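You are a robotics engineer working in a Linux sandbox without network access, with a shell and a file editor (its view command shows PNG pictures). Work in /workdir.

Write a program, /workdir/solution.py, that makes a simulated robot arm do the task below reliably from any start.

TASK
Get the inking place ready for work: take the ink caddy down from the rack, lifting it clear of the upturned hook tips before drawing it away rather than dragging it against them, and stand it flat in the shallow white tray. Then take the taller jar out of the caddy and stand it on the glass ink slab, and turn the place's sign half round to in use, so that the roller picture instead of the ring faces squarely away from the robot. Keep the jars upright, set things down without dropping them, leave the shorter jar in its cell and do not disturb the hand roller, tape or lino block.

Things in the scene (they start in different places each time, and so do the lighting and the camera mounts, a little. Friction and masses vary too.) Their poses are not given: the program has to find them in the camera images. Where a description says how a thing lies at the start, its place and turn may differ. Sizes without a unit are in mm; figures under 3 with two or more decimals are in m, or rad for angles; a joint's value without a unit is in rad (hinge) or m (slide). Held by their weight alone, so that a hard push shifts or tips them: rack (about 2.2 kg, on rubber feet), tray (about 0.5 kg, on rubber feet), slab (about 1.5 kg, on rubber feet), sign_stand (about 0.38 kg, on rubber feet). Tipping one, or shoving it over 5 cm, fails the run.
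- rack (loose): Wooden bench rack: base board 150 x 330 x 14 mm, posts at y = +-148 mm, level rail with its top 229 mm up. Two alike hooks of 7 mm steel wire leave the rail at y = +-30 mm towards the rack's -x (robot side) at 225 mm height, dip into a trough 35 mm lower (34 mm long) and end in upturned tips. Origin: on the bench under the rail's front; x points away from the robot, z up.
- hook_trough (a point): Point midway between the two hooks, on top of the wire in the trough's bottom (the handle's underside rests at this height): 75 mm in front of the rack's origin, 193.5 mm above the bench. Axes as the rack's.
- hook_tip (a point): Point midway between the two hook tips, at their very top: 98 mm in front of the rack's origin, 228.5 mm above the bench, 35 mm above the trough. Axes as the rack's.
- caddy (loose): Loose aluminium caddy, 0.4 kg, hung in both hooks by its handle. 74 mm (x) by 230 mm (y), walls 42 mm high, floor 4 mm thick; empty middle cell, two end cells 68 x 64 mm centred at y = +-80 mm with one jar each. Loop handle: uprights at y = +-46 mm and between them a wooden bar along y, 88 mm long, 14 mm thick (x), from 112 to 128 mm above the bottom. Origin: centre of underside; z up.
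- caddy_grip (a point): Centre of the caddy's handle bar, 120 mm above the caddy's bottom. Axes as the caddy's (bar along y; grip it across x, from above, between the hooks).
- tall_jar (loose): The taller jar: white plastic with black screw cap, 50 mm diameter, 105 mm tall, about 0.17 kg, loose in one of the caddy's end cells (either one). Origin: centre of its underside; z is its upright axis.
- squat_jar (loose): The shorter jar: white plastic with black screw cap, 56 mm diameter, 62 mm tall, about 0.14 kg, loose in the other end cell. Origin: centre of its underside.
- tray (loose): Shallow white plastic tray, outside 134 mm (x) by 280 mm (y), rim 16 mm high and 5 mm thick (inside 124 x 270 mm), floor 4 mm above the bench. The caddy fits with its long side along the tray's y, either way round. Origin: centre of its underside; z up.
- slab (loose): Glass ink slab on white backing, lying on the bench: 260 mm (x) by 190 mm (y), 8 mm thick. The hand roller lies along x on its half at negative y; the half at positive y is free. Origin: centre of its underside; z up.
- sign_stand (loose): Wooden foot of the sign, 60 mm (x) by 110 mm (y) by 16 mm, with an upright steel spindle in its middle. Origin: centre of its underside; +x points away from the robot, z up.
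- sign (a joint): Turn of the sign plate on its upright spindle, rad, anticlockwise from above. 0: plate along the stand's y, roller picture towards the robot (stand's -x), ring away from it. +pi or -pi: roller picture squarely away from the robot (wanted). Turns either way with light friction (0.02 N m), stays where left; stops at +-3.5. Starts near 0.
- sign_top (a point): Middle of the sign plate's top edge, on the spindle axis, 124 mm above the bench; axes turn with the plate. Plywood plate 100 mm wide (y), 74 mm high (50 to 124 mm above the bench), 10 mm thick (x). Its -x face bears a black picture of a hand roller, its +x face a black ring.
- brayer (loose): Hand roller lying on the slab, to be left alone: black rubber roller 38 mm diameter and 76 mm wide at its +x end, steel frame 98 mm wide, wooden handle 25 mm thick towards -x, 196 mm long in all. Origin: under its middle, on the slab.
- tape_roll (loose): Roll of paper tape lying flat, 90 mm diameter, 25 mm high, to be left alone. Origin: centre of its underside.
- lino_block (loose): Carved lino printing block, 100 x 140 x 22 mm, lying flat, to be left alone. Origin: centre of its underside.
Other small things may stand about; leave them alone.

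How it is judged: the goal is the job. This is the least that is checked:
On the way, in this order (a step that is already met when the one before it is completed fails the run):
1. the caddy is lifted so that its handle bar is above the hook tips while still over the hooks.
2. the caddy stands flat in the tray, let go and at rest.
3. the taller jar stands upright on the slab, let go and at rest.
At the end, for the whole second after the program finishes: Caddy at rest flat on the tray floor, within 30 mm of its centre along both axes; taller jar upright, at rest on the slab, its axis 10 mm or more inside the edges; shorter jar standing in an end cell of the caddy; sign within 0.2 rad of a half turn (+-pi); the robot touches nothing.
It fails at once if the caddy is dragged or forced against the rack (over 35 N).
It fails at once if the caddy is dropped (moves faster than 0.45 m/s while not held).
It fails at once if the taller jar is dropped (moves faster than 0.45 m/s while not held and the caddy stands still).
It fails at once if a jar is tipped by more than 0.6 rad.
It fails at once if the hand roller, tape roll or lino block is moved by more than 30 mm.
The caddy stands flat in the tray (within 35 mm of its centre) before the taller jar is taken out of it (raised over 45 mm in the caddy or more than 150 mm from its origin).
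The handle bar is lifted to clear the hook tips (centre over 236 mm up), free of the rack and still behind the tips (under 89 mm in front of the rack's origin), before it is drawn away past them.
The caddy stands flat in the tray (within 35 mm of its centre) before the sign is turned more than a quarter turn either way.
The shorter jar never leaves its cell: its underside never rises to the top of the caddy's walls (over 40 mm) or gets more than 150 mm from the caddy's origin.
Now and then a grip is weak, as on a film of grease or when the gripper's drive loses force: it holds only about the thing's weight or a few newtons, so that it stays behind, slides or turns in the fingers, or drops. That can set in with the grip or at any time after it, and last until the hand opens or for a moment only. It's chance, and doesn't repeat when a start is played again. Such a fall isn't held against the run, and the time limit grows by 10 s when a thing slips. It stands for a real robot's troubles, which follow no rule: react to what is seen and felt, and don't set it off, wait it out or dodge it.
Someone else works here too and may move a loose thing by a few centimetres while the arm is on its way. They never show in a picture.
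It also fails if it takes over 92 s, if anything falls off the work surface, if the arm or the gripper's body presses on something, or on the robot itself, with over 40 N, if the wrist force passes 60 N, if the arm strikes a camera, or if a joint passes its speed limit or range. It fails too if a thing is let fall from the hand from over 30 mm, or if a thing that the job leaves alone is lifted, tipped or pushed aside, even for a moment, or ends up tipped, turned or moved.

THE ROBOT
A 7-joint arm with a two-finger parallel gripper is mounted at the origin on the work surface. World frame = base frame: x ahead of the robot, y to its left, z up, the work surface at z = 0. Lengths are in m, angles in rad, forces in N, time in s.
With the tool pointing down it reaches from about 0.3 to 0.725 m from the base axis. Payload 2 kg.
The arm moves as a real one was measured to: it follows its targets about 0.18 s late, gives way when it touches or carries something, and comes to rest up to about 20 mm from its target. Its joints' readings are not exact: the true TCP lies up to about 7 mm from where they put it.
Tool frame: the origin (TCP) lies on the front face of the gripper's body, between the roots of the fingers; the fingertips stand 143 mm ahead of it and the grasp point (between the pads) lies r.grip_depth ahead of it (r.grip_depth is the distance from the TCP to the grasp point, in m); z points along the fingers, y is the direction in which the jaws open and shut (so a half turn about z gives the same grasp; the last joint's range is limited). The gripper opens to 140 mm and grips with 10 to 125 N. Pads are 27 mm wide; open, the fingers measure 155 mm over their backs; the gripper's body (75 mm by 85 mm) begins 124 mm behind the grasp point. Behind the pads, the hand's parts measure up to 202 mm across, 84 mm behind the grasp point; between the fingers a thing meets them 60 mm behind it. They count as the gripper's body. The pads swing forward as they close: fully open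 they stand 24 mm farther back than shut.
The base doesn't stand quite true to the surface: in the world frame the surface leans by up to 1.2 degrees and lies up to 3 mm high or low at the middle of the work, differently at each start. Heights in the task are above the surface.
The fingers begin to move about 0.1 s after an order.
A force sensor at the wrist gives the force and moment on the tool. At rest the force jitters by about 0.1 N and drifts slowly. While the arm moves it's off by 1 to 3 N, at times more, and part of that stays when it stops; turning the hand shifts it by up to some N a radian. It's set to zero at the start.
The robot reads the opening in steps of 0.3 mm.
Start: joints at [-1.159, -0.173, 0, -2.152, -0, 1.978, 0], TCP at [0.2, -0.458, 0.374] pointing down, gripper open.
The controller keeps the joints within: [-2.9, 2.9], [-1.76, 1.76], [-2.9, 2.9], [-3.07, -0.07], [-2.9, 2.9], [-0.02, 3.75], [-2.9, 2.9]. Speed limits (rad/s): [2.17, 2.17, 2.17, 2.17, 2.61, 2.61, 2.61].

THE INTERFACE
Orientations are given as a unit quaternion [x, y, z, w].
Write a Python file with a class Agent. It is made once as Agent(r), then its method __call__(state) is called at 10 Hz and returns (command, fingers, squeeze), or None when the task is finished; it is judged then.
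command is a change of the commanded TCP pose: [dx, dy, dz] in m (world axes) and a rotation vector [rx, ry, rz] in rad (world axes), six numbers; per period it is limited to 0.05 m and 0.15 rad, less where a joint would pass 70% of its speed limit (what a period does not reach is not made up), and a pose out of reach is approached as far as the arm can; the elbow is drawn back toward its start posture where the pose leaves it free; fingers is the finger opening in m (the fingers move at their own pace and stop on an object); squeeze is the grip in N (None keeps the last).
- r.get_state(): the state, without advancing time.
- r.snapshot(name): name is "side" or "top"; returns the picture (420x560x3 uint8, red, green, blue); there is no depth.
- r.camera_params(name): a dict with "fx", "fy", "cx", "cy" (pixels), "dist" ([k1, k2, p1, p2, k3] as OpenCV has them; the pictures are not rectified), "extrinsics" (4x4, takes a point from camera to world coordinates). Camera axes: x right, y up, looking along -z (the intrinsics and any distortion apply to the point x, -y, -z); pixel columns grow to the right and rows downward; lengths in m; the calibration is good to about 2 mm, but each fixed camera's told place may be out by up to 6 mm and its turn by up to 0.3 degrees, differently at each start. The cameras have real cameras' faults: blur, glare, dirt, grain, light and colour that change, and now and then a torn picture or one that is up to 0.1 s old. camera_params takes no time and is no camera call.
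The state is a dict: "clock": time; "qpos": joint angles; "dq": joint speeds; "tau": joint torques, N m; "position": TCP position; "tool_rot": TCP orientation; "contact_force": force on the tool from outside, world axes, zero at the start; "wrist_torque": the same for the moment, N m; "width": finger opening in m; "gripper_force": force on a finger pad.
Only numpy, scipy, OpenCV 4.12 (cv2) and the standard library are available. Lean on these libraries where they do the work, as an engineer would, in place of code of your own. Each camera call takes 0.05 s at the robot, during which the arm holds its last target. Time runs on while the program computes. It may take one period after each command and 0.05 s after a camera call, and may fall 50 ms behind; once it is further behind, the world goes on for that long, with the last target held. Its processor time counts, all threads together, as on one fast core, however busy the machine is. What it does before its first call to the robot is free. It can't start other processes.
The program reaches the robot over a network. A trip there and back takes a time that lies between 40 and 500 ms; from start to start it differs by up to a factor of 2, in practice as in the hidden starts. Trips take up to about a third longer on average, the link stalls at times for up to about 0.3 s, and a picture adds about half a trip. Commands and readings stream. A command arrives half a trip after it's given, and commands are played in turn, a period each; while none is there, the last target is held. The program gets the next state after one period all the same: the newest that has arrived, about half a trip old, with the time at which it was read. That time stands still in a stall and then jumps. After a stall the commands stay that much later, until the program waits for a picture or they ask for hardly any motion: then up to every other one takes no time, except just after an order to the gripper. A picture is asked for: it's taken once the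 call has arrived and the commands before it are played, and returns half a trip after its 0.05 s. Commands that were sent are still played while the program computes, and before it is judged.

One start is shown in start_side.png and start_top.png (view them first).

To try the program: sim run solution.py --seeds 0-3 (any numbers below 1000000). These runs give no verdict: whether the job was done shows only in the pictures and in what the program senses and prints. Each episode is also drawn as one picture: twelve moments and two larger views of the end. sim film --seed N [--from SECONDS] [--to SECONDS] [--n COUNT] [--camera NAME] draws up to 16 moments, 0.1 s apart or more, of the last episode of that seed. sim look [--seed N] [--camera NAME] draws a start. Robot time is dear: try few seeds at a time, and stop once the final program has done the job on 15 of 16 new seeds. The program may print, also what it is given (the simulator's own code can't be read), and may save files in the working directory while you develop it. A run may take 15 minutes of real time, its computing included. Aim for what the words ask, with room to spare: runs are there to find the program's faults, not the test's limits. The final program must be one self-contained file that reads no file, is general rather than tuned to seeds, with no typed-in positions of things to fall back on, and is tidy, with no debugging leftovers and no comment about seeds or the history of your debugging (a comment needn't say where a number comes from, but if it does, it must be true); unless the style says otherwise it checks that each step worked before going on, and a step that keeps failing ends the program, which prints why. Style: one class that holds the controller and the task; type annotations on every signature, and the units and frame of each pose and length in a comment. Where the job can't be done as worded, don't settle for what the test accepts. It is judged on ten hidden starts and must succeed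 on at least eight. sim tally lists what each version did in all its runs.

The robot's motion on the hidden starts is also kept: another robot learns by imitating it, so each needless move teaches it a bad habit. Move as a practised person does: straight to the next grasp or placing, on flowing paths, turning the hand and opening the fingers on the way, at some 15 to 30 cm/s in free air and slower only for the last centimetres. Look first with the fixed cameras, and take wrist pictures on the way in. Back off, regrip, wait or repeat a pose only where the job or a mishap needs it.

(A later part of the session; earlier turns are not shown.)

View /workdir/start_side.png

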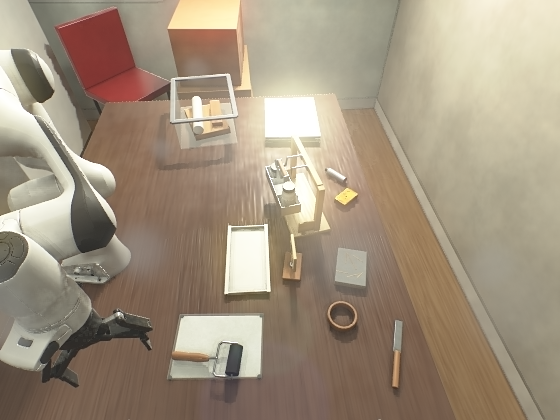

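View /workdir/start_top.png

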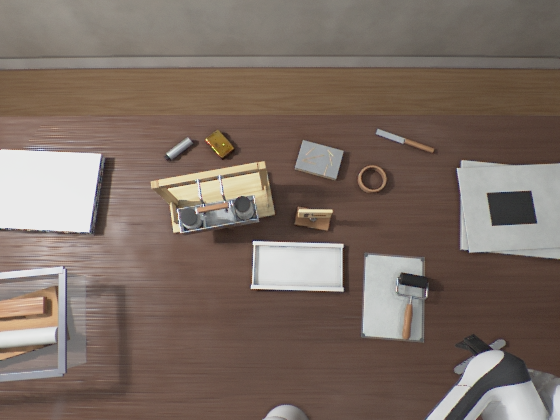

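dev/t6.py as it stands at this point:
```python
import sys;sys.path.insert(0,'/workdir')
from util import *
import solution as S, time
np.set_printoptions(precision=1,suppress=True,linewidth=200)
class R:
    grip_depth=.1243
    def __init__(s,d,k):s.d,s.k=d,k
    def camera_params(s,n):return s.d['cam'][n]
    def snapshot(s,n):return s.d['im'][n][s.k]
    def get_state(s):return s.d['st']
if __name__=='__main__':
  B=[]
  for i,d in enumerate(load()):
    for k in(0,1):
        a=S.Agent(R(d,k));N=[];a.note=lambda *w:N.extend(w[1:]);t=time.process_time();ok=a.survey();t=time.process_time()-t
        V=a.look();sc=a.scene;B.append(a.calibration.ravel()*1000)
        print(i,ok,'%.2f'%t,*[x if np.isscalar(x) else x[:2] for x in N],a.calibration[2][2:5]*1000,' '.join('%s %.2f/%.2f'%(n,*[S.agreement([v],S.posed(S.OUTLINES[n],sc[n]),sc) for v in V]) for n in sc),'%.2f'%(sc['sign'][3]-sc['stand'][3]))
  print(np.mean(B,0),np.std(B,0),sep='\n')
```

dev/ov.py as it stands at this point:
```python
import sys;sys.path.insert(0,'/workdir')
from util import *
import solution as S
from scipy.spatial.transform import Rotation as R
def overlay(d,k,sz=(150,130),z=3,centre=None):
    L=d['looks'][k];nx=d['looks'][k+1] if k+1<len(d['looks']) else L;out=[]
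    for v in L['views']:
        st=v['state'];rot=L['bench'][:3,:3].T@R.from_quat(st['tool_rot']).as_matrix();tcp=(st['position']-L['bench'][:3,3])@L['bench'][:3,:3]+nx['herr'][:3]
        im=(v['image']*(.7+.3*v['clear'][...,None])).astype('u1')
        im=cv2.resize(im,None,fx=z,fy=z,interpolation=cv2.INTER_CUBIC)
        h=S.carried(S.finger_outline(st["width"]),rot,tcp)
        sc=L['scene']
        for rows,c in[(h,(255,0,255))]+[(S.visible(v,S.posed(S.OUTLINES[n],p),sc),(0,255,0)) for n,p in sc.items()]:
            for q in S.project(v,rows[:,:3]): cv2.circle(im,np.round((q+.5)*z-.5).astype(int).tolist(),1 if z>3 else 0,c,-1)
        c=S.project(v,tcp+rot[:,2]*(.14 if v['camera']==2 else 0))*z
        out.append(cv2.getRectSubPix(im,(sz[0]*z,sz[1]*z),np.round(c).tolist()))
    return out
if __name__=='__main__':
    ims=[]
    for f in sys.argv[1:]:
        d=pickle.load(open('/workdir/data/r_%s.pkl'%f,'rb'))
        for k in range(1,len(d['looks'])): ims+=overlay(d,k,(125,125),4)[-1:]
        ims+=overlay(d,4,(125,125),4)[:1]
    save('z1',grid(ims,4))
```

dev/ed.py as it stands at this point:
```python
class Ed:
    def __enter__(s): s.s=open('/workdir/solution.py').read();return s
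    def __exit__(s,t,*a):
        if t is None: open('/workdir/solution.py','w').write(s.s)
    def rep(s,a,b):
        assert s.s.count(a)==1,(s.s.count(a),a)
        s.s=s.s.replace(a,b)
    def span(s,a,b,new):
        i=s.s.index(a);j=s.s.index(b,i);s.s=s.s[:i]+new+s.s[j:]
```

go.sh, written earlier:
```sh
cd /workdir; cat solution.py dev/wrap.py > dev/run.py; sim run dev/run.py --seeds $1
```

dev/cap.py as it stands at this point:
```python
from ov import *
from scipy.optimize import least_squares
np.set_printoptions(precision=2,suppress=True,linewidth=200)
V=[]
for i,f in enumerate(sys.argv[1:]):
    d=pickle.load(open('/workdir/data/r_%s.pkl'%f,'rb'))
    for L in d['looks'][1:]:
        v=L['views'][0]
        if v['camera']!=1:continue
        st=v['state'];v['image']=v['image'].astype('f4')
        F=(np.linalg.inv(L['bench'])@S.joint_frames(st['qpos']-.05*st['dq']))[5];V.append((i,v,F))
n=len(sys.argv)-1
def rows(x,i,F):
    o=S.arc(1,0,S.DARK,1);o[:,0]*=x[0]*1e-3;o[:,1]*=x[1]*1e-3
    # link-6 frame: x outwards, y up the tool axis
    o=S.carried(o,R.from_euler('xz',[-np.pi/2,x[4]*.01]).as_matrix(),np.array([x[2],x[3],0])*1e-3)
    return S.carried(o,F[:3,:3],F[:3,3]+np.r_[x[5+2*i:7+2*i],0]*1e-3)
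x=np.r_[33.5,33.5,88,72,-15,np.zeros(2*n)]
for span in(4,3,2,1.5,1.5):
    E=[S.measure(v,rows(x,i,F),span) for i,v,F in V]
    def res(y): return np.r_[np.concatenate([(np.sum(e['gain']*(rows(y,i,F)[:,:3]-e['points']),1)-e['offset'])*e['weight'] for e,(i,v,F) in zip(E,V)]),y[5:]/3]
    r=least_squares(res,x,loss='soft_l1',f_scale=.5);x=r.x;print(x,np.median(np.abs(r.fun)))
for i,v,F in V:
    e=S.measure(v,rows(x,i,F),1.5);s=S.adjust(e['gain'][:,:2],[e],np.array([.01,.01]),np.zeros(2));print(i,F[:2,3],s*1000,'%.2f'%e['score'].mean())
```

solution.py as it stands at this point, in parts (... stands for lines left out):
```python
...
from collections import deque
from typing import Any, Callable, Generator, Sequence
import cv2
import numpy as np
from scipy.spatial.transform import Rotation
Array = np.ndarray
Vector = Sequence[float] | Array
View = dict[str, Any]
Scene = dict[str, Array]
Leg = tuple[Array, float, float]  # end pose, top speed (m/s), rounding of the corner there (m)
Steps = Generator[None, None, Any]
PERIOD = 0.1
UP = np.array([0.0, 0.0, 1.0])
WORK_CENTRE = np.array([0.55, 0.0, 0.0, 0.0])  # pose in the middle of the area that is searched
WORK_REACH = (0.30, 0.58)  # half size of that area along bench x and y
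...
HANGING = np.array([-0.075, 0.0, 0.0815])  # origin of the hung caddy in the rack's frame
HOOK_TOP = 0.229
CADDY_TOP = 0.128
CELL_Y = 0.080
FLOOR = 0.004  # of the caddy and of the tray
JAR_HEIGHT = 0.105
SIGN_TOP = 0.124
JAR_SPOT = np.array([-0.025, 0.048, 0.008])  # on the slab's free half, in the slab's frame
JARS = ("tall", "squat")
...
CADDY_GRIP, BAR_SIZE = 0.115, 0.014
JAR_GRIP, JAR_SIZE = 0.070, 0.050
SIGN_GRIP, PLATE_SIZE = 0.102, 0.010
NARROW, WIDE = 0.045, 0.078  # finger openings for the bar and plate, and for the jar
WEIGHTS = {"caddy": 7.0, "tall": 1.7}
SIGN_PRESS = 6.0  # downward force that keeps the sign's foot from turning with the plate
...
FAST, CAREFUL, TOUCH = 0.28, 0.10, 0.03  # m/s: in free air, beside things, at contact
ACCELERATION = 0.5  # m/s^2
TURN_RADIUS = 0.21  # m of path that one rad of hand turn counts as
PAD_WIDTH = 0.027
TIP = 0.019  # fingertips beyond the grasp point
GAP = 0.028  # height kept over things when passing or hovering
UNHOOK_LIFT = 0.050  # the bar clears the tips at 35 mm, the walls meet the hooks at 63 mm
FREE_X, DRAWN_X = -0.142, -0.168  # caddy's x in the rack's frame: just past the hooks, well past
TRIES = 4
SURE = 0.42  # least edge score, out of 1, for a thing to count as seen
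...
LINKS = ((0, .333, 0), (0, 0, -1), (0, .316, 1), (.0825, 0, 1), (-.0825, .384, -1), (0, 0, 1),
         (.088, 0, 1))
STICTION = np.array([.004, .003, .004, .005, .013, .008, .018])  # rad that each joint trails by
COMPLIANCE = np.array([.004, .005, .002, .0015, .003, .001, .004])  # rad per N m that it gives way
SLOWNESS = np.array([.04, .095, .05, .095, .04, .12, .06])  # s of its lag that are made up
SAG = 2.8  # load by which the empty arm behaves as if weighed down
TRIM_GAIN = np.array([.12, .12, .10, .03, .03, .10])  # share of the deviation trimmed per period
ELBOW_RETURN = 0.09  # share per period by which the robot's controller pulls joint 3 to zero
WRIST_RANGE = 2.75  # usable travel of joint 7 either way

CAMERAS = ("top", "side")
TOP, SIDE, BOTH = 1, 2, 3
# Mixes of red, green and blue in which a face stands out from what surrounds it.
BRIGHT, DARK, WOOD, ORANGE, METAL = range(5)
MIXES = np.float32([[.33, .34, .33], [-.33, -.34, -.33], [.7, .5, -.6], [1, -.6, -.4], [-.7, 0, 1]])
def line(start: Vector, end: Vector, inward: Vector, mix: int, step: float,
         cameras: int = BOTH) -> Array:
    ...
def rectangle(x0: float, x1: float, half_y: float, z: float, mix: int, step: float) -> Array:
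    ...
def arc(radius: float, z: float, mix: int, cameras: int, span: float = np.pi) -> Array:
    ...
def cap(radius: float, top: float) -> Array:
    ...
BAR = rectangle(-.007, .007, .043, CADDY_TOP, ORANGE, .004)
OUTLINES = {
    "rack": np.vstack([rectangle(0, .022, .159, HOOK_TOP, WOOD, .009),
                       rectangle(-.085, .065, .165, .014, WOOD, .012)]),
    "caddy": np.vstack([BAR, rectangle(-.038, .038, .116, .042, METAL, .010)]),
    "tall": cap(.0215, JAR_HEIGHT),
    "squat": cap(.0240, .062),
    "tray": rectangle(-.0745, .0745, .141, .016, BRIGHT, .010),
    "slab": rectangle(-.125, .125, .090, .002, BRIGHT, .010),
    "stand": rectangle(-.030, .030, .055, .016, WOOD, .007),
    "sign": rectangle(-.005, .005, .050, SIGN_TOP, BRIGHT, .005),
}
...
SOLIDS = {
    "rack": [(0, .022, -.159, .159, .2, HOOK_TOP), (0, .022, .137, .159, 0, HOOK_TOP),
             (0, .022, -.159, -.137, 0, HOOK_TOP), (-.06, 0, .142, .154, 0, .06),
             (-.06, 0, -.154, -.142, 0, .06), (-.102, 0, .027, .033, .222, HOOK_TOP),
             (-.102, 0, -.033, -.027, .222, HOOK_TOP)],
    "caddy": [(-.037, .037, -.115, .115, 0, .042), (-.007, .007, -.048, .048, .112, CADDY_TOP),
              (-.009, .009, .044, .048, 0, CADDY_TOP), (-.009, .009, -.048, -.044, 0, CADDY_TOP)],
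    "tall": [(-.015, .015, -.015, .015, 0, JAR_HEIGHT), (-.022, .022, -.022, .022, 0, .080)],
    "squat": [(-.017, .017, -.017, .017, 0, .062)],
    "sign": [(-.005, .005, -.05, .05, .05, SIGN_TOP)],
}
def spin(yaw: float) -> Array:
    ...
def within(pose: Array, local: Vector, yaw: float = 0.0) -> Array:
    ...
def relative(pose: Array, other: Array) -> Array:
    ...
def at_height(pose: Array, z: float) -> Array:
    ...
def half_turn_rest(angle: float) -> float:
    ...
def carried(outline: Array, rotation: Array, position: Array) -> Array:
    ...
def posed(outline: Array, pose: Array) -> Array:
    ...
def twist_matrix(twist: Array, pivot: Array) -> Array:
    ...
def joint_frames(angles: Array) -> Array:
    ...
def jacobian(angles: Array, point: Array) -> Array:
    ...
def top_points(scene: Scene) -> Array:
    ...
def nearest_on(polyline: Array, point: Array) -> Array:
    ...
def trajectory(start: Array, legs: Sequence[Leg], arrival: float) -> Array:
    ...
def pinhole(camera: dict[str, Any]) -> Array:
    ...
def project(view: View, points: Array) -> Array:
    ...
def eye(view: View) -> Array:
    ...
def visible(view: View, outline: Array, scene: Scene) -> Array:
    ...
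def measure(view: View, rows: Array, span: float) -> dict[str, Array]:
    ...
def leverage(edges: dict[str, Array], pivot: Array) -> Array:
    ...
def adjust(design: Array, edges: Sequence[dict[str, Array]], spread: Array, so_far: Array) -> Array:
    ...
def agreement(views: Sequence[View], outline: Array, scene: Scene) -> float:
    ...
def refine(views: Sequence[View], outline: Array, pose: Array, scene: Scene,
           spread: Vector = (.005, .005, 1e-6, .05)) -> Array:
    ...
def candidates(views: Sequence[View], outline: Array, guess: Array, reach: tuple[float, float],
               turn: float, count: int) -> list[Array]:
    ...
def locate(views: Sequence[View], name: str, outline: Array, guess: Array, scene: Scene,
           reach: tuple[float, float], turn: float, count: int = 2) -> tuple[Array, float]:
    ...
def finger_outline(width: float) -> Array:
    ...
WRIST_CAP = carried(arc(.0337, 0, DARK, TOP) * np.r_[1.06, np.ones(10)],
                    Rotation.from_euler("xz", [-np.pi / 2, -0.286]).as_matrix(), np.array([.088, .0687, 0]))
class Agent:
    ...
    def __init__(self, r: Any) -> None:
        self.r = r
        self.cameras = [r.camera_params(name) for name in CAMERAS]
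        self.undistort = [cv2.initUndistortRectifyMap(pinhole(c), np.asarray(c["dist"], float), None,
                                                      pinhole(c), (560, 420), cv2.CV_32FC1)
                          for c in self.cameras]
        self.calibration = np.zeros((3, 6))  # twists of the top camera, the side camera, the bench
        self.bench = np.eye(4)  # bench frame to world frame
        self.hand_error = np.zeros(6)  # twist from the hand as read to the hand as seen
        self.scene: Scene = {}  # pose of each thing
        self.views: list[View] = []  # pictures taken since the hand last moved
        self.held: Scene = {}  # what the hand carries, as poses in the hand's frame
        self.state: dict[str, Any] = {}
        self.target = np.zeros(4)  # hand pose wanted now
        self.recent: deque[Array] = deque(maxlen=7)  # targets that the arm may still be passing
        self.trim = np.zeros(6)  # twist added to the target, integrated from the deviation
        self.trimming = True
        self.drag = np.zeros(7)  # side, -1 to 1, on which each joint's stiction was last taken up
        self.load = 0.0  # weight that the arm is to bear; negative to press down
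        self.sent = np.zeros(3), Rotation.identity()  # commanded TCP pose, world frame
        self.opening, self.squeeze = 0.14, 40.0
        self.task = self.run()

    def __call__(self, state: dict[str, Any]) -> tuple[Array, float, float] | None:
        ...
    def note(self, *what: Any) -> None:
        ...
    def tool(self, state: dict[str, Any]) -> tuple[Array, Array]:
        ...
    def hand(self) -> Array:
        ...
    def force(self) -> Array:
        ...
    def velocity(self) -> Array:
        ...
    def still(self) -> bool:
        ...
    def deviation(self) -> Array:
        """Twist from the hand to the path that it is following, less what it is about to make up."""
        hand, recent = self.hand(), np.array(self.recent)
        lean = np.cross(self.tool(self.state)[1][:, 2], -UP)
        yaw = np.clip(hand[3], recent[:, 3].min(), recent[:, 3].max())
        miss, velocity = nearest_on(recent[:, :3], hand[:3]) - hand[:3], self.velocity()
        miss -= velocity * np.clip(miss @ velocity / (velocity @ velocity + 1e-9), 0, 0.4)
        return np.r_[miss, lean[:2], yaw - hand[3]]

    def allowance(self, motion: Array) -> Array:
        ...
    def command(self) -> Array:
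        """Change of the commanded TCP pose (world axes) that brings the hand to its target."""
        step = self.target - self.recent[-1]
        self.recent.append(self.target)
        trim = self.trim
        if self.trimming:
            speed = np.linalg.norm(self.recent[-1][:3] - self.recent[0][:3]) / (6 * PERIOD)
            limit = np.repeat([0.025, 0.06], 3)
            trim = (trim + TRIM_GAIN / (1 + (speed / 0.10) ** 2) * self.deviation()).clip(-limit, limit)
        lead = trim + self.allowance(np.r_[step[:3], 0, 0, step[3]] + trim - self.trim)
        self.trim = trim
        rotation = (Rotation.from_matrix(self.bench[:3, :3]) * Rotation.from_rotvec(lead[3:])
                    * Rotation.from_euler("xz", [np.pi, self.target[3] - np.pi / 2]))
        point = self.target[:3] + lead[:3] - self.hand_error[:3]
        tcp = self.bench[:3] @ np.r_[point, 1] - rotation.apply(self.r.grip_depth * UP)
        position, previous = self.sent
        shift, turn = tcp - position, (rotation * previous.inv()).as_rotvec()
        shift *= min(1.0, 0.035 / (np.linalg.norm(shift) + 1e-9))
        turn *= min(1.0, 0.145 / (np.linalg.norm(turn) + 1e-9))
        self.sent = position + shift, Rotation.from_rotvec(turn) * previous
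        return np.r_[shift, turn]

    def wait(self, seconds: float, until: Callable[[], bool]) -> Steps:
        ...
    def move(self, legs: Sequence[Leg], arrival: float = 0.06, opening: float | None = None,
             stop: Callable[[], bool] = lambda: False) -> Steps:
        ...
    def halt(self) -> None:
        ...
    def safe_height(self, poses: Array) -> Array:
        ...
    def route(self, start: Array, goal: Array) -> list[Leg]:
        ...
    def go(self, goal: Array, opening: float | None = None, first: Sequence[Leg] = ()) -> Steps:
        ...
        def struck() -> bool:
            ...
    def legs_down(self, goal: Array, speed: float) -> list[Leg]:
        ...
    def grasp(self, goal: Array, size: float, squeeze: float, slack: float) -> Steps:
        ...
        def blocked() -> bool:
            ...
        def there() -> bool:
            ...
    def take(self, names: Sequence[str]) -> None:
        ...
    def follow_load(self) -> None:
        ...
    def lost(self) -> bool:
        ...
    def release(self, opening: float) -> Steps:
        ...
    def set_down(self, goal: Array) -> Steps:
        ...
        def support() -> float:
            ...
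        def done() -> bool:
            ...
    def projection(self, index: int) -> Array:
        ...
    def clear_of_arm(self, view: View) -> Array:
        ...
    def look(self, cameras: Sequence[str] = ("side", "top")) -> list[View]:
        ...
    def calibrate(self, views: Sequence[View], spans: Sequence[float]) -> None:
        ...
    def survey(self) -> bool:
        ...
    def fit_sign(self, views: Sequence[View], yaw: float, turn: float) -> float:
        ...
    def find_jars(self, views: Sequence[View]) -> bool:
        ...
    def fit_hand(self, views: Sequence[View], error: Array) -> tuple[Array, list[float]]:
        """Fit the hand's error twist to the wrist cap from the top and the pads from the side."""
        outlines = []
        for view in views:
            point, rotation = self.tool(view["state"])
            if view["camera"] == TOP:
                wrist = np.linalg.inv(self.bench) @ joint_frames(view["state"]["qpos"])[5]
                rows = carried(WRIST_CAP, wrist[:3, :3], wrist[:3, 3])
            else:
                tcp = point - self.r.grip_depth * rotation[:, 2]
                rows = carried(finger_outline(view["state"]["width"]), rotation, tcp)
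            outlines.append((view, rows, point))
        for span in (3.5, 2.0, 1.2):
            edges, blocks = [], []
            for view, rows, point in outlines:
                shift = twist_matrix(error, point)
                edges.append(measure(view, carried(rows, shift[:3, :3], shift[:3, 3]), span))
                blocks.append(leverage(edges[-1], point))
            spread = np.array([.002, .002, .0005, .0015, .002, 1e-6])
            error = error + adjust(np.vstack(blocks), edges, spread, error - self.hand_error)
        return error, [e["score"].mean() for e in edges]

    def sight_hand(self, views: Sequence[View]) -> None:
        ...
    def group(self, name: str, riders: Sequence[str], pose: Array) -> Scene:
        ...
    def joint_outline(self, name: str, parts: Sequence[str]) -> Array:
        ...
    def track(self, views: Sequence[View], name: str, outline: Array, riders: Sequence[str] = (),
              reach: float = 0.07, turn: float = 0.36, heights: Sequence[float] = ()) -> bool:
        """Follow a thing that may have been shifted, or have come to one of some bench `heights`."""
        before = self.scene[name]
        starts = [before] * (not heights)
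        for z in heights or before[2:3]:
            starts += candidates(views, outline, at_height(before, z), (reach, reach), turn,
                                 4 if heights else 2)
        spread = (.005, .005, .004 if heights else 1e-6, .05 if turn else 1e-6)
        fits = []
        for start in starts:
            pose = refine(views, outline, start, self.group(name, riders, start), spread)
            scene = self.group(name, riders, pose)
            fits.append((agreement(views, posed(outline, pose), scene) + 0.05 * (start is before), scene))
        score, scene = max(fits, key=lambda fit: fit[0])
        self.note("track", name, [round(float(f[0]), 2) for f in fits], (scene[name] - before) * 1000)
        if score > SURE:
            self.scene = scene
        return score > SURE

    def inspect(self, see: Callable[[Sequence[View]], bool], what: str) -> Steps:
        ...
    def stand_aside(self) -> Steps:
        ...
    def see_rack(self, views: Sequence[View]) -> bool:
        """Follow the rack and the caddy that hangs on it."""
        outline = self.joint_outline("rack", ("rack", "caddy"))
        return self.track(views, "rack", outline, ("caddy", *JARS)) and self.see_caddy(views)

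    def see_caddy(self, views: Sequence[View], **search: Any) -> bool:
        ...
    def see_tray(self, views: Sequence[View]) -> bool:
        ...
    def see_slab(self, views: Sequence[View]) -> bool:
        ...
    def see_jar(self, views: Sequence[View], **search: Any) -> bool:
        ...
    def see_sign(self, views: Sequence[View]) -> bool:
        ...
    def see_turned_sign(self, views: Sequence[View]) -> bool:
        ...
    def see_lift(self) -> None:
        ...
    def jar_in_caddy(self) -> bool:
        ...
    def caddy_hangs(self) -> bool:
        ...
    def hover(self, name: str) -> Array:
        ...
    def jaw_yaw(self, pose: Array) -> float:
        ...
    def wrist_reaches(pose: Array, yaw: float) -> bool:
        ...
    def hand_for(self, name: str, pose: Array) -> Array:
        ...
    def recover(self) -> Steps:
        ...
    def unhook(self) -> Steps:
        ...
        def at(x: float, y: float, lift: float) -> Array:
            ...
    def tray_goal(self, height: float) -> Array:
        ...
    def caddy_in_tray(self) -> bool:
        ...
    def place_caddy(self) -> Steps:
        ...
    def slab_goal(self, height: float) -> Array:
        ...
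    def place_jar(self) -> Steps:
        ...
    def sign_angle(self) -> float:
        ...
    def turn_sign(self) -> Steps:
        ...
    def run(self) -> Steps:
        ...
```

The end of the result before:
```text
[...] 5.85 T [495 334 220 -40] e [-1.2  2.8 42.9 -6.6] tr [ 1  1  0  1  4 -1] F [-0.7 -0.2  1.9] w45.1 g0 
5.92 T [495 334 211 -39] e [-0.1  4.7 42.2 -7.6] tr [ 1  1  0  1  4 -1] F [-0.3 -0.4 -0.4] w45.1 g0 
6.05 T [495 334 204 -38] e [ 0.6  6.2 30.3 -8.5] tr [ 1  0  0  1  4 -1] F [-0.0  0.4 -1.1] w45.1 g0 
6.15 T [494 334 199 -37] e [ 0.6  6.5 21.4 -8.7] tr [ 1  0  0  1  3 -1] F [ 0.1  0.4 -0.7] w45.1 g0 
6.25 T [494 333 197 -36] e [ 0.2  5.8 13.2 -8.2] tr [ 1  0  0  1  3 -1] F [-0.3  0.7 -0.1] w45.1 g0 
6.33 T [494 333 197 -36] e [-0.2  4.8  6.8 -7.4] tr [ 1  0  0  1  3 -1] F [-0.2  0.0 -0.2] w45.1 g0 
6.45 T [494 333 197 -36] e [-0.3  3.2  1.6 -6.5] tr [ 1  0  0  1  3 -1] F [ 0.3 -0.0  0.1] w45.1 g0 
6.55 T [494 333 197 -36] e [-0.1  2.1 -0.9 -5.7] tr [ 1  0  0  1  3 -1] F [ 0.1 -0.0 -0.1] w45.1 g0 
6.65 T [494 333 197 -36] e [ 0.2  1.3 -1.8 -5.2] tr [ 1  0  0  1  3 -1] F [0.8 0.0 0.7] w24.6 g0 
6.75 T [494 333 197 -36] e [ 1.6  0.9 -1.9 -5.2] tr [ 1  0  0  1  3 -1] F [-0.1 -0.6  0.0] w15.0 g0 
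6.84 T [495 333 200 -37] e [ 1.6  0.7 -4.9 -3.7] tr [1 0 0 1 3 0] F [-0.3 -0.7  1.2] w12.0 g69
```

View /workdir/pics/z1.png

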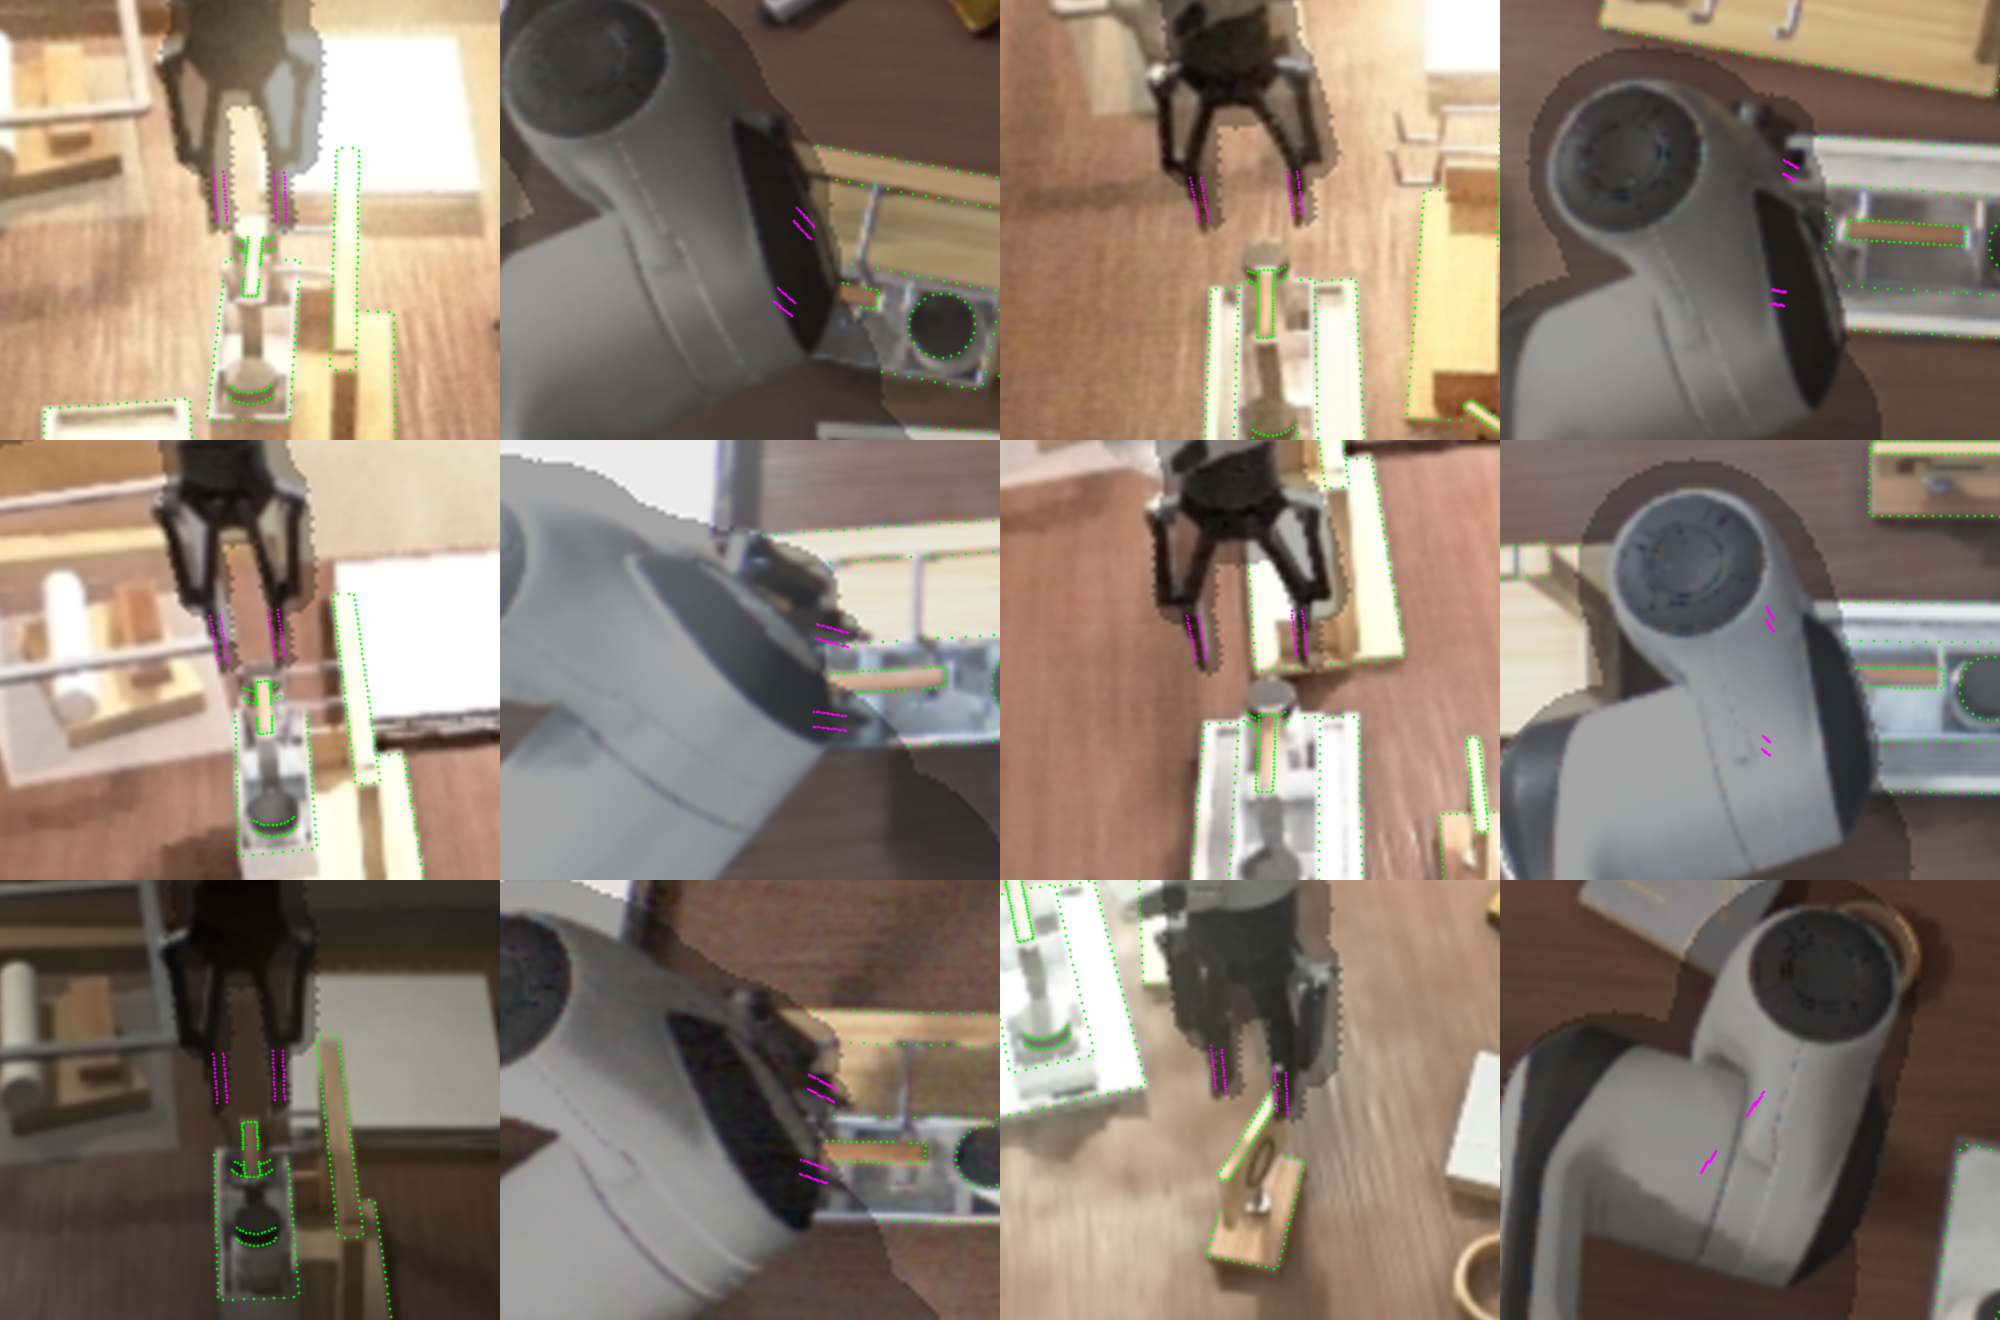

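```bash
cd /workdir/dev; cat > t12.py <<'E'
from t6 import *
import copy
from multiprocessing import Pool
D=load()
def job(o):
    B=[];Z=[]
    for d in D:
        d=copy.deepcopy(d)
        for c in d['cam'].values(): c['cx']+=o[0];c['cy']+=o[1]
        a=S.Agent(R(d,0));a.survey();B.append(a.calibration.ravel()*1000)
    B=np.array(B);print(o,B.mean(0),'%.2f'%(B[:,:12]**2).mean(),flush=True)
Pool(4).map(job,[(0,0),(-.5,-.5),(.5,.5),(-.5,0),(0,-.5),(.5,-.5),(-.5,.5),(0,.5)])
E
OMP_NUM_THREADS=1 python3 t12.py
cat > t13.py <<'E'
from ov import *
np.set_printoptions(precision=1,suppress=True,linewidth=200)
for f in sys.argv[1:]:
    d=pickle.load(open('/workdir/data/r_%s.pkl'%f,'rb'));L=d['log']
    k=[i for i,l in enumerate(L) if l['st']['gripper_force']>15 and .008<l['st']['width']<.0105];k=np.array(k);k=k[:np.argmax(np.r_[np.diff(k),9]>3)+1]
    a,b=L[k[0]],L[k[-1]];t=b['st']['clock'];lk=[i for i,x in enumerate(d['looks']) if x['views'][0]['state']['clock']>t][0]
    s0=d['looks'][lk]['scene']['stand'];s1=d['looks'][lk+1]['scene']['stand'] if lk+1<len(d['looks']) else d['scene']['stand']
    u=np.array([-np.sin(a['hand'][3]),np.cos(a['hand'][3])]);n=np.array([u[1],-u[0]])
    e0,e1=(a['hand']-s0)[:2],(b['hand']-s1)[:2]
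    print(f,'true-est hand offset along %.1f normal %.1f'%(-(e0+e1)@u*500,-e1@n*1000),'e0',e0*1e3,'e1',e1*1e3,'herr',d['looks'][lk]['herr']*1e3,'yaw %.2f'%a['hand'][3])
E
F="358975 362755 347828 339436 357550 351457 396758 325705"; python3 t13.py $F;  python3 cap.py $F 2>&1 | tail -60 | head -0; sed -i 's/v=L\[.views.\]\[0\]/v=sorted(L["views"],key=lambda v:v["camera"])[0]/' cap.py; python3 cap.py $F | sed -n '5p;33,70p'; OMP_NUM_THREADS=1 python3 fit3.py $F | tail -12
```

```text
(0, 0) [-0.4 -0.4  0.1 -0.4  0.2  0.3  0.4  0.4 -0.2  0.  -0.3 -0.5 -0.   0.   0.1  4.6  2.8  0. ] 0.96
(-0.5, 0) [ 0.1 -0.1  0.1 -0.1 -0.1  0.2 -0.1  0.1 -0.4 -0.2  0.  -0.2 -0.   0.   0.1  4.   2.6  0. ] 0.90
(0.5, 0.5) [-1.1 -0.3  0.  -0.3  0.8  0.3  1.1  0.3 -0.4 -0.2 -0.7 -0.9 -0.   0.   0.2  5.2  3.1  0. ] 1.26
(-0.5, -0.5) [ 0.4 -0.4  0.1 -0.4 -0.4  0.2 -0.4  0.4 -0.   0.2  0.2 -0.1 -0.  -0.  -0.   3.6  2.7  0. ] 0.97
(0, 0.5) [-0.7 -0.1  0.1 -0.1  0.5  0.3  0.7  0.1 -0.6 -0.4 -0.5 -0.6 -0.   0.   0.3  4.9  2.7  0. ] 1.05
(0.5, -0.5) [-0.4 -0.9  0.  -0.8  0.2  0.3  0.4  0.9  0.2  0.6 -0.3 -0.6 -0.  -0.  -0.1  4.8  3.3  0. ] 1.19
(-0.5, 0.5) [-0.3  0.2  0.1  0.1  0.2  0.2  0.3 -0.2 -0.7 -0.6 -0.2 -0.3 -0.   0.   0.3  4.2  2.4  0. ] 0.97
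(0, -0.5) [-0.  -0.7  0.1 -0.6 -0.1  0.3  0.   0.7  0.1  0.4 -0.  -0.4 -0.   0.  -0.1  4.3  3.   0. ] 1.02
358975 true-est hand offset along 4.0 normal -7.2 e0 [6.2 1.1] e1 [  1.3 -13.8] herr [-2.5 -0.6 -0.2  0.1  1.8  0. ] yaw -0.46
362755 true-est hand offset along 3.0 normal -6.9 e0 [ 7.9 -2.9] e1 [ 3.8 -8.6] herr [0. 0. 0. 0. 0. 0.] yaw -0.41
347828 true-est hand offset along 9.2 normal 0.6 e0 [ 2.6 -1.5] e1 [  4.8 -15.4] herr [ 5.9 -0.3  0.1 -0.8  3.1  0. ] yaw 0.33
339436 true-est hand offset along 2.1 normal -3.5 e0 [ 3.9 -0.4] e1 [ 3.1 -4.5] herr [-2.5 -2.  -0.   1.   3.2  0. ] yaw -0.08
357550 true-est hand offset along 4.2 normal 2.9 e0 [-0.9 -1.2] e1 [ 4.  -7.8] herr [-5.1 -0.7 -0.  -0.   1.   0. ] yaw 0.81
351457 true-est hand offset along 5.4 normal -1.5 e0 [0.3 0.7] e1 [  0.2 -11.6] herr [-6.  -1.5  0.2  0.4  2.7  0. ] yaw -0.11
396758 true-est hand offset along 4.2 normal -3.7 e0 [ 1.4 -0.7] e1 [ 2.4 -8.4] herr [-2.1  1.1  0.2 -0.2  3.9  0. ] yaw -0.17
325705 true-est hand offset along 6.4 normal -4.8 e0 [-0.7 -3.3] e1 [ -1.3 -10.7] herr [-8.1 -2.1  0.2  0.2  8.2  0. ] yaw -0.59
[ 35.28  33.6   87.58  68.85 -26.51   2.41  -1.12  -1.54   0.84   5.95  -0.18   2.69  -3.19  -2.45  -1.47  -0.76  -2.42   0.13   0.99  -3.49  -2.47] 0.269608285933271
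4 [0.48 0.23] [ 0.75 -0.51] 0.83
4 [0.48 0.24] [ 1.14 -0.58] 0.85
4 [0.35 0.13] [ 0.68 -0.04] 0.97
4 [0.34 0.19] [ 1.26 -0.05] 0.95
4 [ 0.53 -0.19] [-3.13  1.31] 0.36
4 [ 0.55 -0.  ] [-1.29  0.61] 0.89
4 [ 0.54 -0.01] [-1.32  0.08] 0.92
5 [0.43 0.36] [ 2.33 -0.01] 0.61
5 [0.4  0.04] [-0.1  -0.16] 0.97
5 [0.41 0.1 ] [ 0.66 -0.14] 0.97
5 [ 0.46 -0.29] [-1.82  0.57] 0.98
5 [ 0.57 -0.01] [-0.58  0.08] 0.95
5 [ 0.57 -0.01] [-0.24 -0.37] 0.96
6 [0.47 0.3 ] [-0.3   1.48] 0.96
6 [ 0.38 -0.  ] [-0.19 -0.45] 0.98
6 [ 0.38 -0.07] [-0.21 -0.55] 0.97
6 [ 0.29 -0.18] [-0.4  -0.53] 0.96
6 [ 0.54 -0.09] [0.33 0.1 ] 0.98
6 [ 0.55 -0.09] [0.46 0.21] 0.98
7 [0.42 0.29] [-0.13  0.33] 0.97
7 [0.31 0.14] [ 0.11 -0.52] 0.97
7 [0.3 0.2] [-0.23 -0.44] 0.95
7 [ 0.39 -0.26] [ 0.01 -0.03] 0.98
7 [ 0.47 -0.08] [0.04 0.22] 0.96
7 [ 0.48 -0.09] [0.2  0.35] 0.98
[[6.771 5.773 6.797 5.696 7.123 5.564 7.269]
 [0.752 0.76  0.775 0.748 0.697 0.808 0.867]
 [0.003 0.003 0.004 0.006 0.015 0.009 0.019]
 [0.004 0.005 0.    0.001 0.002 0.    0.004]] 3.2307267802149147 [0.05 0.09 0.07 0.08 0.07 0.06 0.14 0.1 ] lag [0.222 0.263 0.228 0.263 0.196 0.29  0.238]
[1.583 1.75  2.328 1.276 1.141 0.055 0.331] [-0.286 -1.09  -0.141 -0.431  0.741  0.019  0.034]
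[2.689 1.431 3.289 1.72  0.896 0.072 0.292] [-0.894 -0.709 -0.039 -0.494  0.666  0.     0.035]
[1.512 1.136 2.876 1.542 0.655 0.072 0.324] [-0.531 -0.784  0.461 -0.272  0.422 -0.031  0.061]
[2.706 1.844 3.926 1.933 0.614 0.021 0.205] [-0.683 -0.858  0.995 -0.201  0.579 -0.002 -0.042]
[2.569 1.241 2.931 1.325 0.95  0.123 0.369] [-0.626 -0.671  0.896 -0.452  0.411  0.041  0.004]
[2.138 1.183 2.972 1.171 0.888 0.038 0.308] [ 0.123 -0.892  0.315 -0.717  0.637 -0.002 -0.022]
[2.106 1.843 2.957 1.232 0.843 0.063 0.307] [ 0.2   -1.275  0.886 -0.382  0.272 -0.011  0.168]
[1.366 1.452 3.301 1.375 0.988 0.13  0.503] [ 0.059 -0.744  1.553 -0.174  0.376  0.048  0.077]
```

```bash
cd /workdir/dev; python3 - <<'E'
from ed import Ed
with Ed() as e:
    e.rep("self.hand_error = np.zeros(6)  # twist","self.hand_error = HAND_BIAS.copy()  # twist")
    e.rep("WRIST_RANGE = ","HAND_BIAS = np.array([-.003, .004, 0, .010, .008, 0])  # usual twist from the hand as read to the real one\nWRIST_RANGE = ")
    e.rep("spread = np.array([.002, .002, .0005, .0015, .002, 1e-6])","spread = np.array([.002, .003, .0005, .0015, .006, 1e-6])")
    e.rep('''        outline = self.joint_outline("rack", ("rack", "caddy"))
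        return self.track(views, "rack", outline, ("caddy", *JARS)) and self.see_caddy(views)
''','''        outline = self.joint_outline("rack", ("rack", "caddy", *JARS))
        if not self.track(views, "rack", outline, ("caddy", *JARS)):
            return False
        outline = self.joint_outline("caddy", ("caddy", *JARS))
        return self.track(views, "caddy", outline, JARS, reach=0.012, turn=0.06)
''')
    e.rep("+ 0.05 * (start is before)","+ 0.08 * (start is before)")
    e.rep('''        lean = np.cross(self.tool(self.state)[1][:, 2], -UP)
''','''        lean = np.cross(self.tool(self.state)[1][:, 2], -UP) - self.hand_error[3:]
''')
    e.rep("Rotation.from_rotvec(lead[3:])","Rotation.from_rotvec(lead[3:] - self.hand_error[3:])")
    e.rep("        point = self.target[:3] + lead[:3] - self.hand_error[:3]","        point = self.target[:3] + lead[:3]")
    e.rep("Rotation.from_rotvec(lead[3:] - self.hand_error[3:])","Rotation.from_rotvec(lead[3:])")
    e.rep("lead = trim + self.allowance(np.r_[step[:3], 0, 0, step[3]] + trim - self.trim)","lead = trim - self.hand_error + self.allowance(np.r_[step[:3], 0, 0, step[3]] + trim - self.trim)")
    e.rep("SAG = 2.8","SAG = 3.0")
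E
cat > flt.sh <<'E'
grep -v -E -e "track (tray|slab|rack|stand) .*\[ *-?[01]\.[0-9]? +-?[01]\.[0-9]? " -e " jars " -e "drawn, pic" | sed 's/(forces smoothed.*limit)//'
E
time bash go.sh 8-11 | bash flt.sh; python3 t13.py $(ls -t ../data/r_* | head -4 | grep -o '[0-9]\{6\}')
```

```text
seed 8: ran (31.5 s, 0.84 s of it while the program computed)
  peaks : {'wrist_N': 13.22, 'joint_speed': 0.49}; upsets: ['tray was moved 16 mm at 9.4 s']
  printed:
    0.3 survey {'tray': [435, 70, 0, 34], 'slab': [462, -284, 0, -52], 'rack': [647, 270, 0, 128], 'stand': [692, -93, 0, -466]} [-0.  -0.  -0.2  0.8  5.3 -0. ]
    5.3 hand [-4.2 -0.6 -0.  10.4 14.  -0. ] [0.73, 0.92]
    5.3 track caddy [0.89, 0.81, 0.81] [ 0.2  0.  -0.  -0.7]
    6.4 down [0.9 1.7 7.  0.3] False
    6.8 grip [ 0.8  0.6  0.9 -3.1] 11.97 55.53560793399811 [-2.4 -0.8  5.2]
    7.9 lift seen [0.85, 0.85, 0.84, 0.04] [ 0.5 -0.  -0.8  4.5] [-69.6   0.5 136.8   2.3]
    10.3 track tray [1.01, 0.93, 0.93] [ 8.7 12.6  0.   0.8]
    11.6 set down True [-3.  -1.5  0.5 -1.2]
    14.1 hand [-4.9 -1.6  0.  10.5 12.8  0. ] [0.77, 0.98]
    14.1 track caddy [0.79, 0.71, 0.71] [  0.2   1.2  -0.  -10. ]
    14.1 caddy in tray [-2.9 -0.5  4.  -9. ]
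    15.4 down [-2.  -0.4  4.   9. ] False
    15.8 grip [-1.9 -0.6  0.3  7.8] 47.88 39.95225201477297 [ 0.2 -0.7 -1.4]
    19.8 set down True [ 1.2 -0.3  0.6 -5.1]
    23.2 hand [-8.2 -1.3  0.1 10.7 19.4  0. ] [0.72, 0.94]
    23.2 track tall [0.82, 0.75, 0.74] [ 1.   2.3 -0.  -0. ]
    23.2 jar on slab [-22.9  50.2   8.   52. ]
    24.3 down [ 3.1 -1.5 -0.8  2.6] False
    24.7 grip [ 2.4 -1.  -1.9  2.4] 9.576 25.58670848608017 [-0.7  0.2 -0.6]
    30.1 hand [-6.7 -2.   0.1 10.6 17.6  0. ] [0.67, 0.97]
    30.1 track stand [0.93, 0.85, 0.85] [ 3.3 -1.6 -0.  12.1]
    30.1 plate seen -0.002
    30.1 sign 3.117
    data/r_382068.pkl
seed 9: ran (35.61 s, 0.62 s of it while the program computed)
  peaks : {'wrist_N': 12.94, 'joint_speed': 0.5}; upsets: ['tray was moved 22 mm at 9.3 s']
  printed:
    0.3 survey {'tray': [438, 65, 0, 59], 'slab': [376, -346, 0, 117], 'rack': [612, 342, 0, 121], 'stand': [581, -226, 0, -412]} [-0.   0.   0.6 -0.5  7.9 -0. ]
    5.1 hand [-4.5  5.1  0.1  9.9 19.3  0. ] [0.61, 0.93]
    5.1 track caddy [0.74, 0.66, 0.66] [-0.   0.3  0.   2.2]
    6.2 down [0.4 1.3 7.4 0.4] False
    6.6 grip [ 0.5 -1.  -0.1 -2.2] 11.97 54.087193608284 [-0.4 -0.1  3.5]
    7.7 lift seen [0.82, 0.81, 0.81, 0.16] [ 1.2 -0.  -1.   4.5] [-72.8   3.1 138.4   2. ]
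    10.4 track tray [1.01, 0.93, 0.93] [-18.8 -10.5   0.   -1. ]
    11.9 set down True [-4.  -0.8  2.5  5. ]
    13.7 hand [-3.4  4.3  0.1 10.  14.5  0. ] [0.7, 0.95]
    13.7 track caddy [0.81, 0.73, 0.74] [ 1.7  2.7  0.  -6. ]
    13.7 caddy in tray [-2.2  2.5  4.  -0. ]
    14.9 down [-0.9  0.1  7.6  5.1] False
    15.4 grip [-1.5 -0.3 -0.5  1. ] 47.88 39.937127517478075 [ 0.1 -0.  -0.3]
    19.3 set down True [ 1.7 -0.3  2.4 -2.5]
    22.4 hand [-4.5  5.6  0.   9.8 13.5  0. ] [0.52, 0.97]
    22.4 track tall [0.16, 0.29, 0.23] [-32.7 -64.4  -0.   -0. ]
    22.6 track tall [0.15, 0.29, 0.24] [-32.9 -62.4  -0.    0. ]
    22.6 ASIDE
    25.3 track tall [0.64, 0.56, 0.57] [ 3.1  3.9 -0.   0. ]
    25.3 jar on slab [ -19.5   50.8    8.  -117.8]
    28.1 hand [-4.4  5.5  0.   9.8 12.6  0. ] [0.51, 0.97]
    29.0 down [-0.4  0.3  2.8 -6.7] False
    29.4 grip [-0.9  0.7 -2.2 -7.1] 9.576 25.782189667224884 [-0.1  0.5  0.8]
    34.2 hand [-4.1  5.8 -0.   9.8 12.7  0. ] [0.52, 0.98]
    34.2 track stand [0.93, 0.85, 0.85] [-1.2  2.6 -0.  40.7]
    34.2 plate seen 0.0
    34.2 sign 3.081
    data/r_369081.pkl
seed 10: ran (31.97 s, 0.73 s of it while the program computed)
  peaks : {'wrist_N': 12.5, 'joint_speed': 0.5}
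  printed:
    0.3 survey {'tray': [477, 143, 0, 96], 'slab': [431, -181, 0, 111], 'rack': [679, 290, 0, -75], 'stand': [682, -148, 0, -488]} [-0.   0.   0.8  8.7 10.4  0. ]
    5.5 hand [-5.9  3.1  0.1 10.1 18.   0. ] [0.96, 0.95]
    5.5 track caddy [0.84, 0.76, 0.76] [-0.   0.1  0.   0.7]
    6.7 down [0.3 0.6 6.2 1.2] False
    7.3 grip [ 0.1 -1.   1.1 -1.7] 11.97 69.00285959243774 [-0.2 -0.5  1.4]
    8.3 lift seen [0.76, 0.76, 0.76, 0.12] [0.6 0.  0.7 2.7] [-73.7  -1.2 141.3   1. ]
    11.7 set down True [-3.4 -3.   0.2 -2.5]
    14.4 hand [-4.8  2.8  0.  10.2 12.8 -0. ] [0.79, 0.98]
    14.4 track caddy [0.82, 0.74, 0.58] [  0.4   2.6   0.  -12. ]
    14.4 caddy in tray [ -3.2  -0.3   4.  -10.2]
    15.5 down [-2.1 -1.4  6.3 16.3] False
    16.0 grip [-2.4 -1.5 -3.3  5.8] 47.88 40.22330695515848 [ 0.1 -0.7  1. ]
    19.8 set down True [ 0.6 -0.1  0.4 -3.1]
    22.9 hand [-5.3  3.3  0.  10.1  9.5  0. ] [0.8, 0.97]
    22.9 track tall [0.71, 0.66, 0.32] [ 0.5  1.   0.  -0. ]
    22.9 jar on slab [ -23.7   49.     8.  -110.8]
    24.6 down [ 0.5 -2.7 -1.8 -4.2] False
    25.1 grip [ 1.6 -1.8  0.  -3. ] 9.234000000000002 27.29163497686386 [-0.9  0.6 -0.5]
    30.6 hand [-6.8  3.3  0.  10.1 13.1  0. ] [0.68, 0.97]
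    30.6 track stand [0.91, 0.83, 0.82] [ 1.   3.4  0.  30.9]
    30.6 plate seen 0.005
    30.6 sign 3.1
    data/r_395810.pkl
seed 11: ran (33.62 s, 1.68 s of it while the program computed)
  peaks : {'wrist_N': 14.52, 'joint_speed': 0.5}
  printed:
    2.0 survey {'tray': [459, -39, 0, 17], 'slab': [411, -413, 0, 0], 'rack': [649, 291, 0, -105], 'stand': [678, -21, 0, -262]} [-0.   0.   0.2  1.2 -1.7 -0. ]
    7.2 hand [-9.6  3.4  0.1 10.1 18.5  0. ] [0.85, 0.88]
    7.2 track caddy [0.86, 0.78, 0.78] [ 0.1 -0.1  0.  -0.6]
    8.4 down [1.5 1.3 4.8 1.2] False
    8.9 grip [ 0.7  0.1 -0.1 -1.6] 11.286000000000001 68.86369943618774 [-0.3 -0.6  2.3]
    9.9 lift seen [0.68, 0.68, 0.68, 0.01] [ 2.4  0.  -1.4  6.8] [-70.5   5.5 141.3   5. ]
    13.8 set down True [ 1.9 -1.   1.6  1.2]
    15.9 hand [-6.8  0.7  0.  10.5 11.4  0. ] [0.77, 0.99]
    15.9 track caddy [0.76, 0.69, 0.29] [ 3.1  3.2 -0.   4.7]
    15.9 caddy in tray [5.2 2.2 4.  7. ]
    17.1 down [ 0.  -0.3  3.2 -2.1] False
    17.6 grip [-0.3 -0.3 -4.9 -4.5] 47.88 39.80551894521341 [ 0.6  0.1 -1.8]
    21.7 set down True [ 1.8 -1.8  1.3 -3.4]
    25.3 hand [-7.9  2.7  0.1 10.4 14.3  0. ] [0.8, 0.97]
    25.3 track tall [0.76, 0.69, 0.68] [ 2.9  1.5 -0.  -0. ]
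    25.3 jar on slab [-20.   47.    8.   -2.4]
    26.3 down [ 2.3 -0.7  3.2  5.5] False
    26.8 grip [ 1.5 -0.6 -3.6  5.6] 9.576 25.623114109039307 [-0.5  1.  -0.1]
    32.2 hand [-6.8  2.1  0.1 10.4 13.9  0. ] [0.87, 0.98]
    32.2 track stand [0.63, 0.56, 0.45] [-2.6  0.5 -0.  -4.2]
    32.2 plate seen 0.019
    32.2 sign 3.148
    data/r_337745.pkl
4 run
369081 true-est hand offset along 4.2 normal 1.0 e0 [-0.7  1. ] e1 [-4.6 -7.8] herr [-4.4  5.5  0.   9.8 12.6  0. ] yaw -0.42
337745 true-est hand offset along 1.3 normal -3.8 e0 [ 2.3 -0.3] e1 [ 1.9 -4.7] herr [-7.9  2.7  0.1 10.4 14.3  0. ] yaw -0.46
395810 true-est hand offset along 5.3 normal 0.5 e0 [ 2.  -1.5] e1 [-3.4 -9.2] herr [-5.3  3.3  0.  10.1  9.5  0. ] yaw -0.31
382068 true-est hand offset along 2.8 normal 2.2 e0 [ 2.1 -1.6] e1 [-5.1 -3.1] herr [-8.2 -1.3  0.1 10.7 19.4  0. ] yaw -0.65

real	1m25.227s
user	0m0.047s
sys	0m0.032s
```

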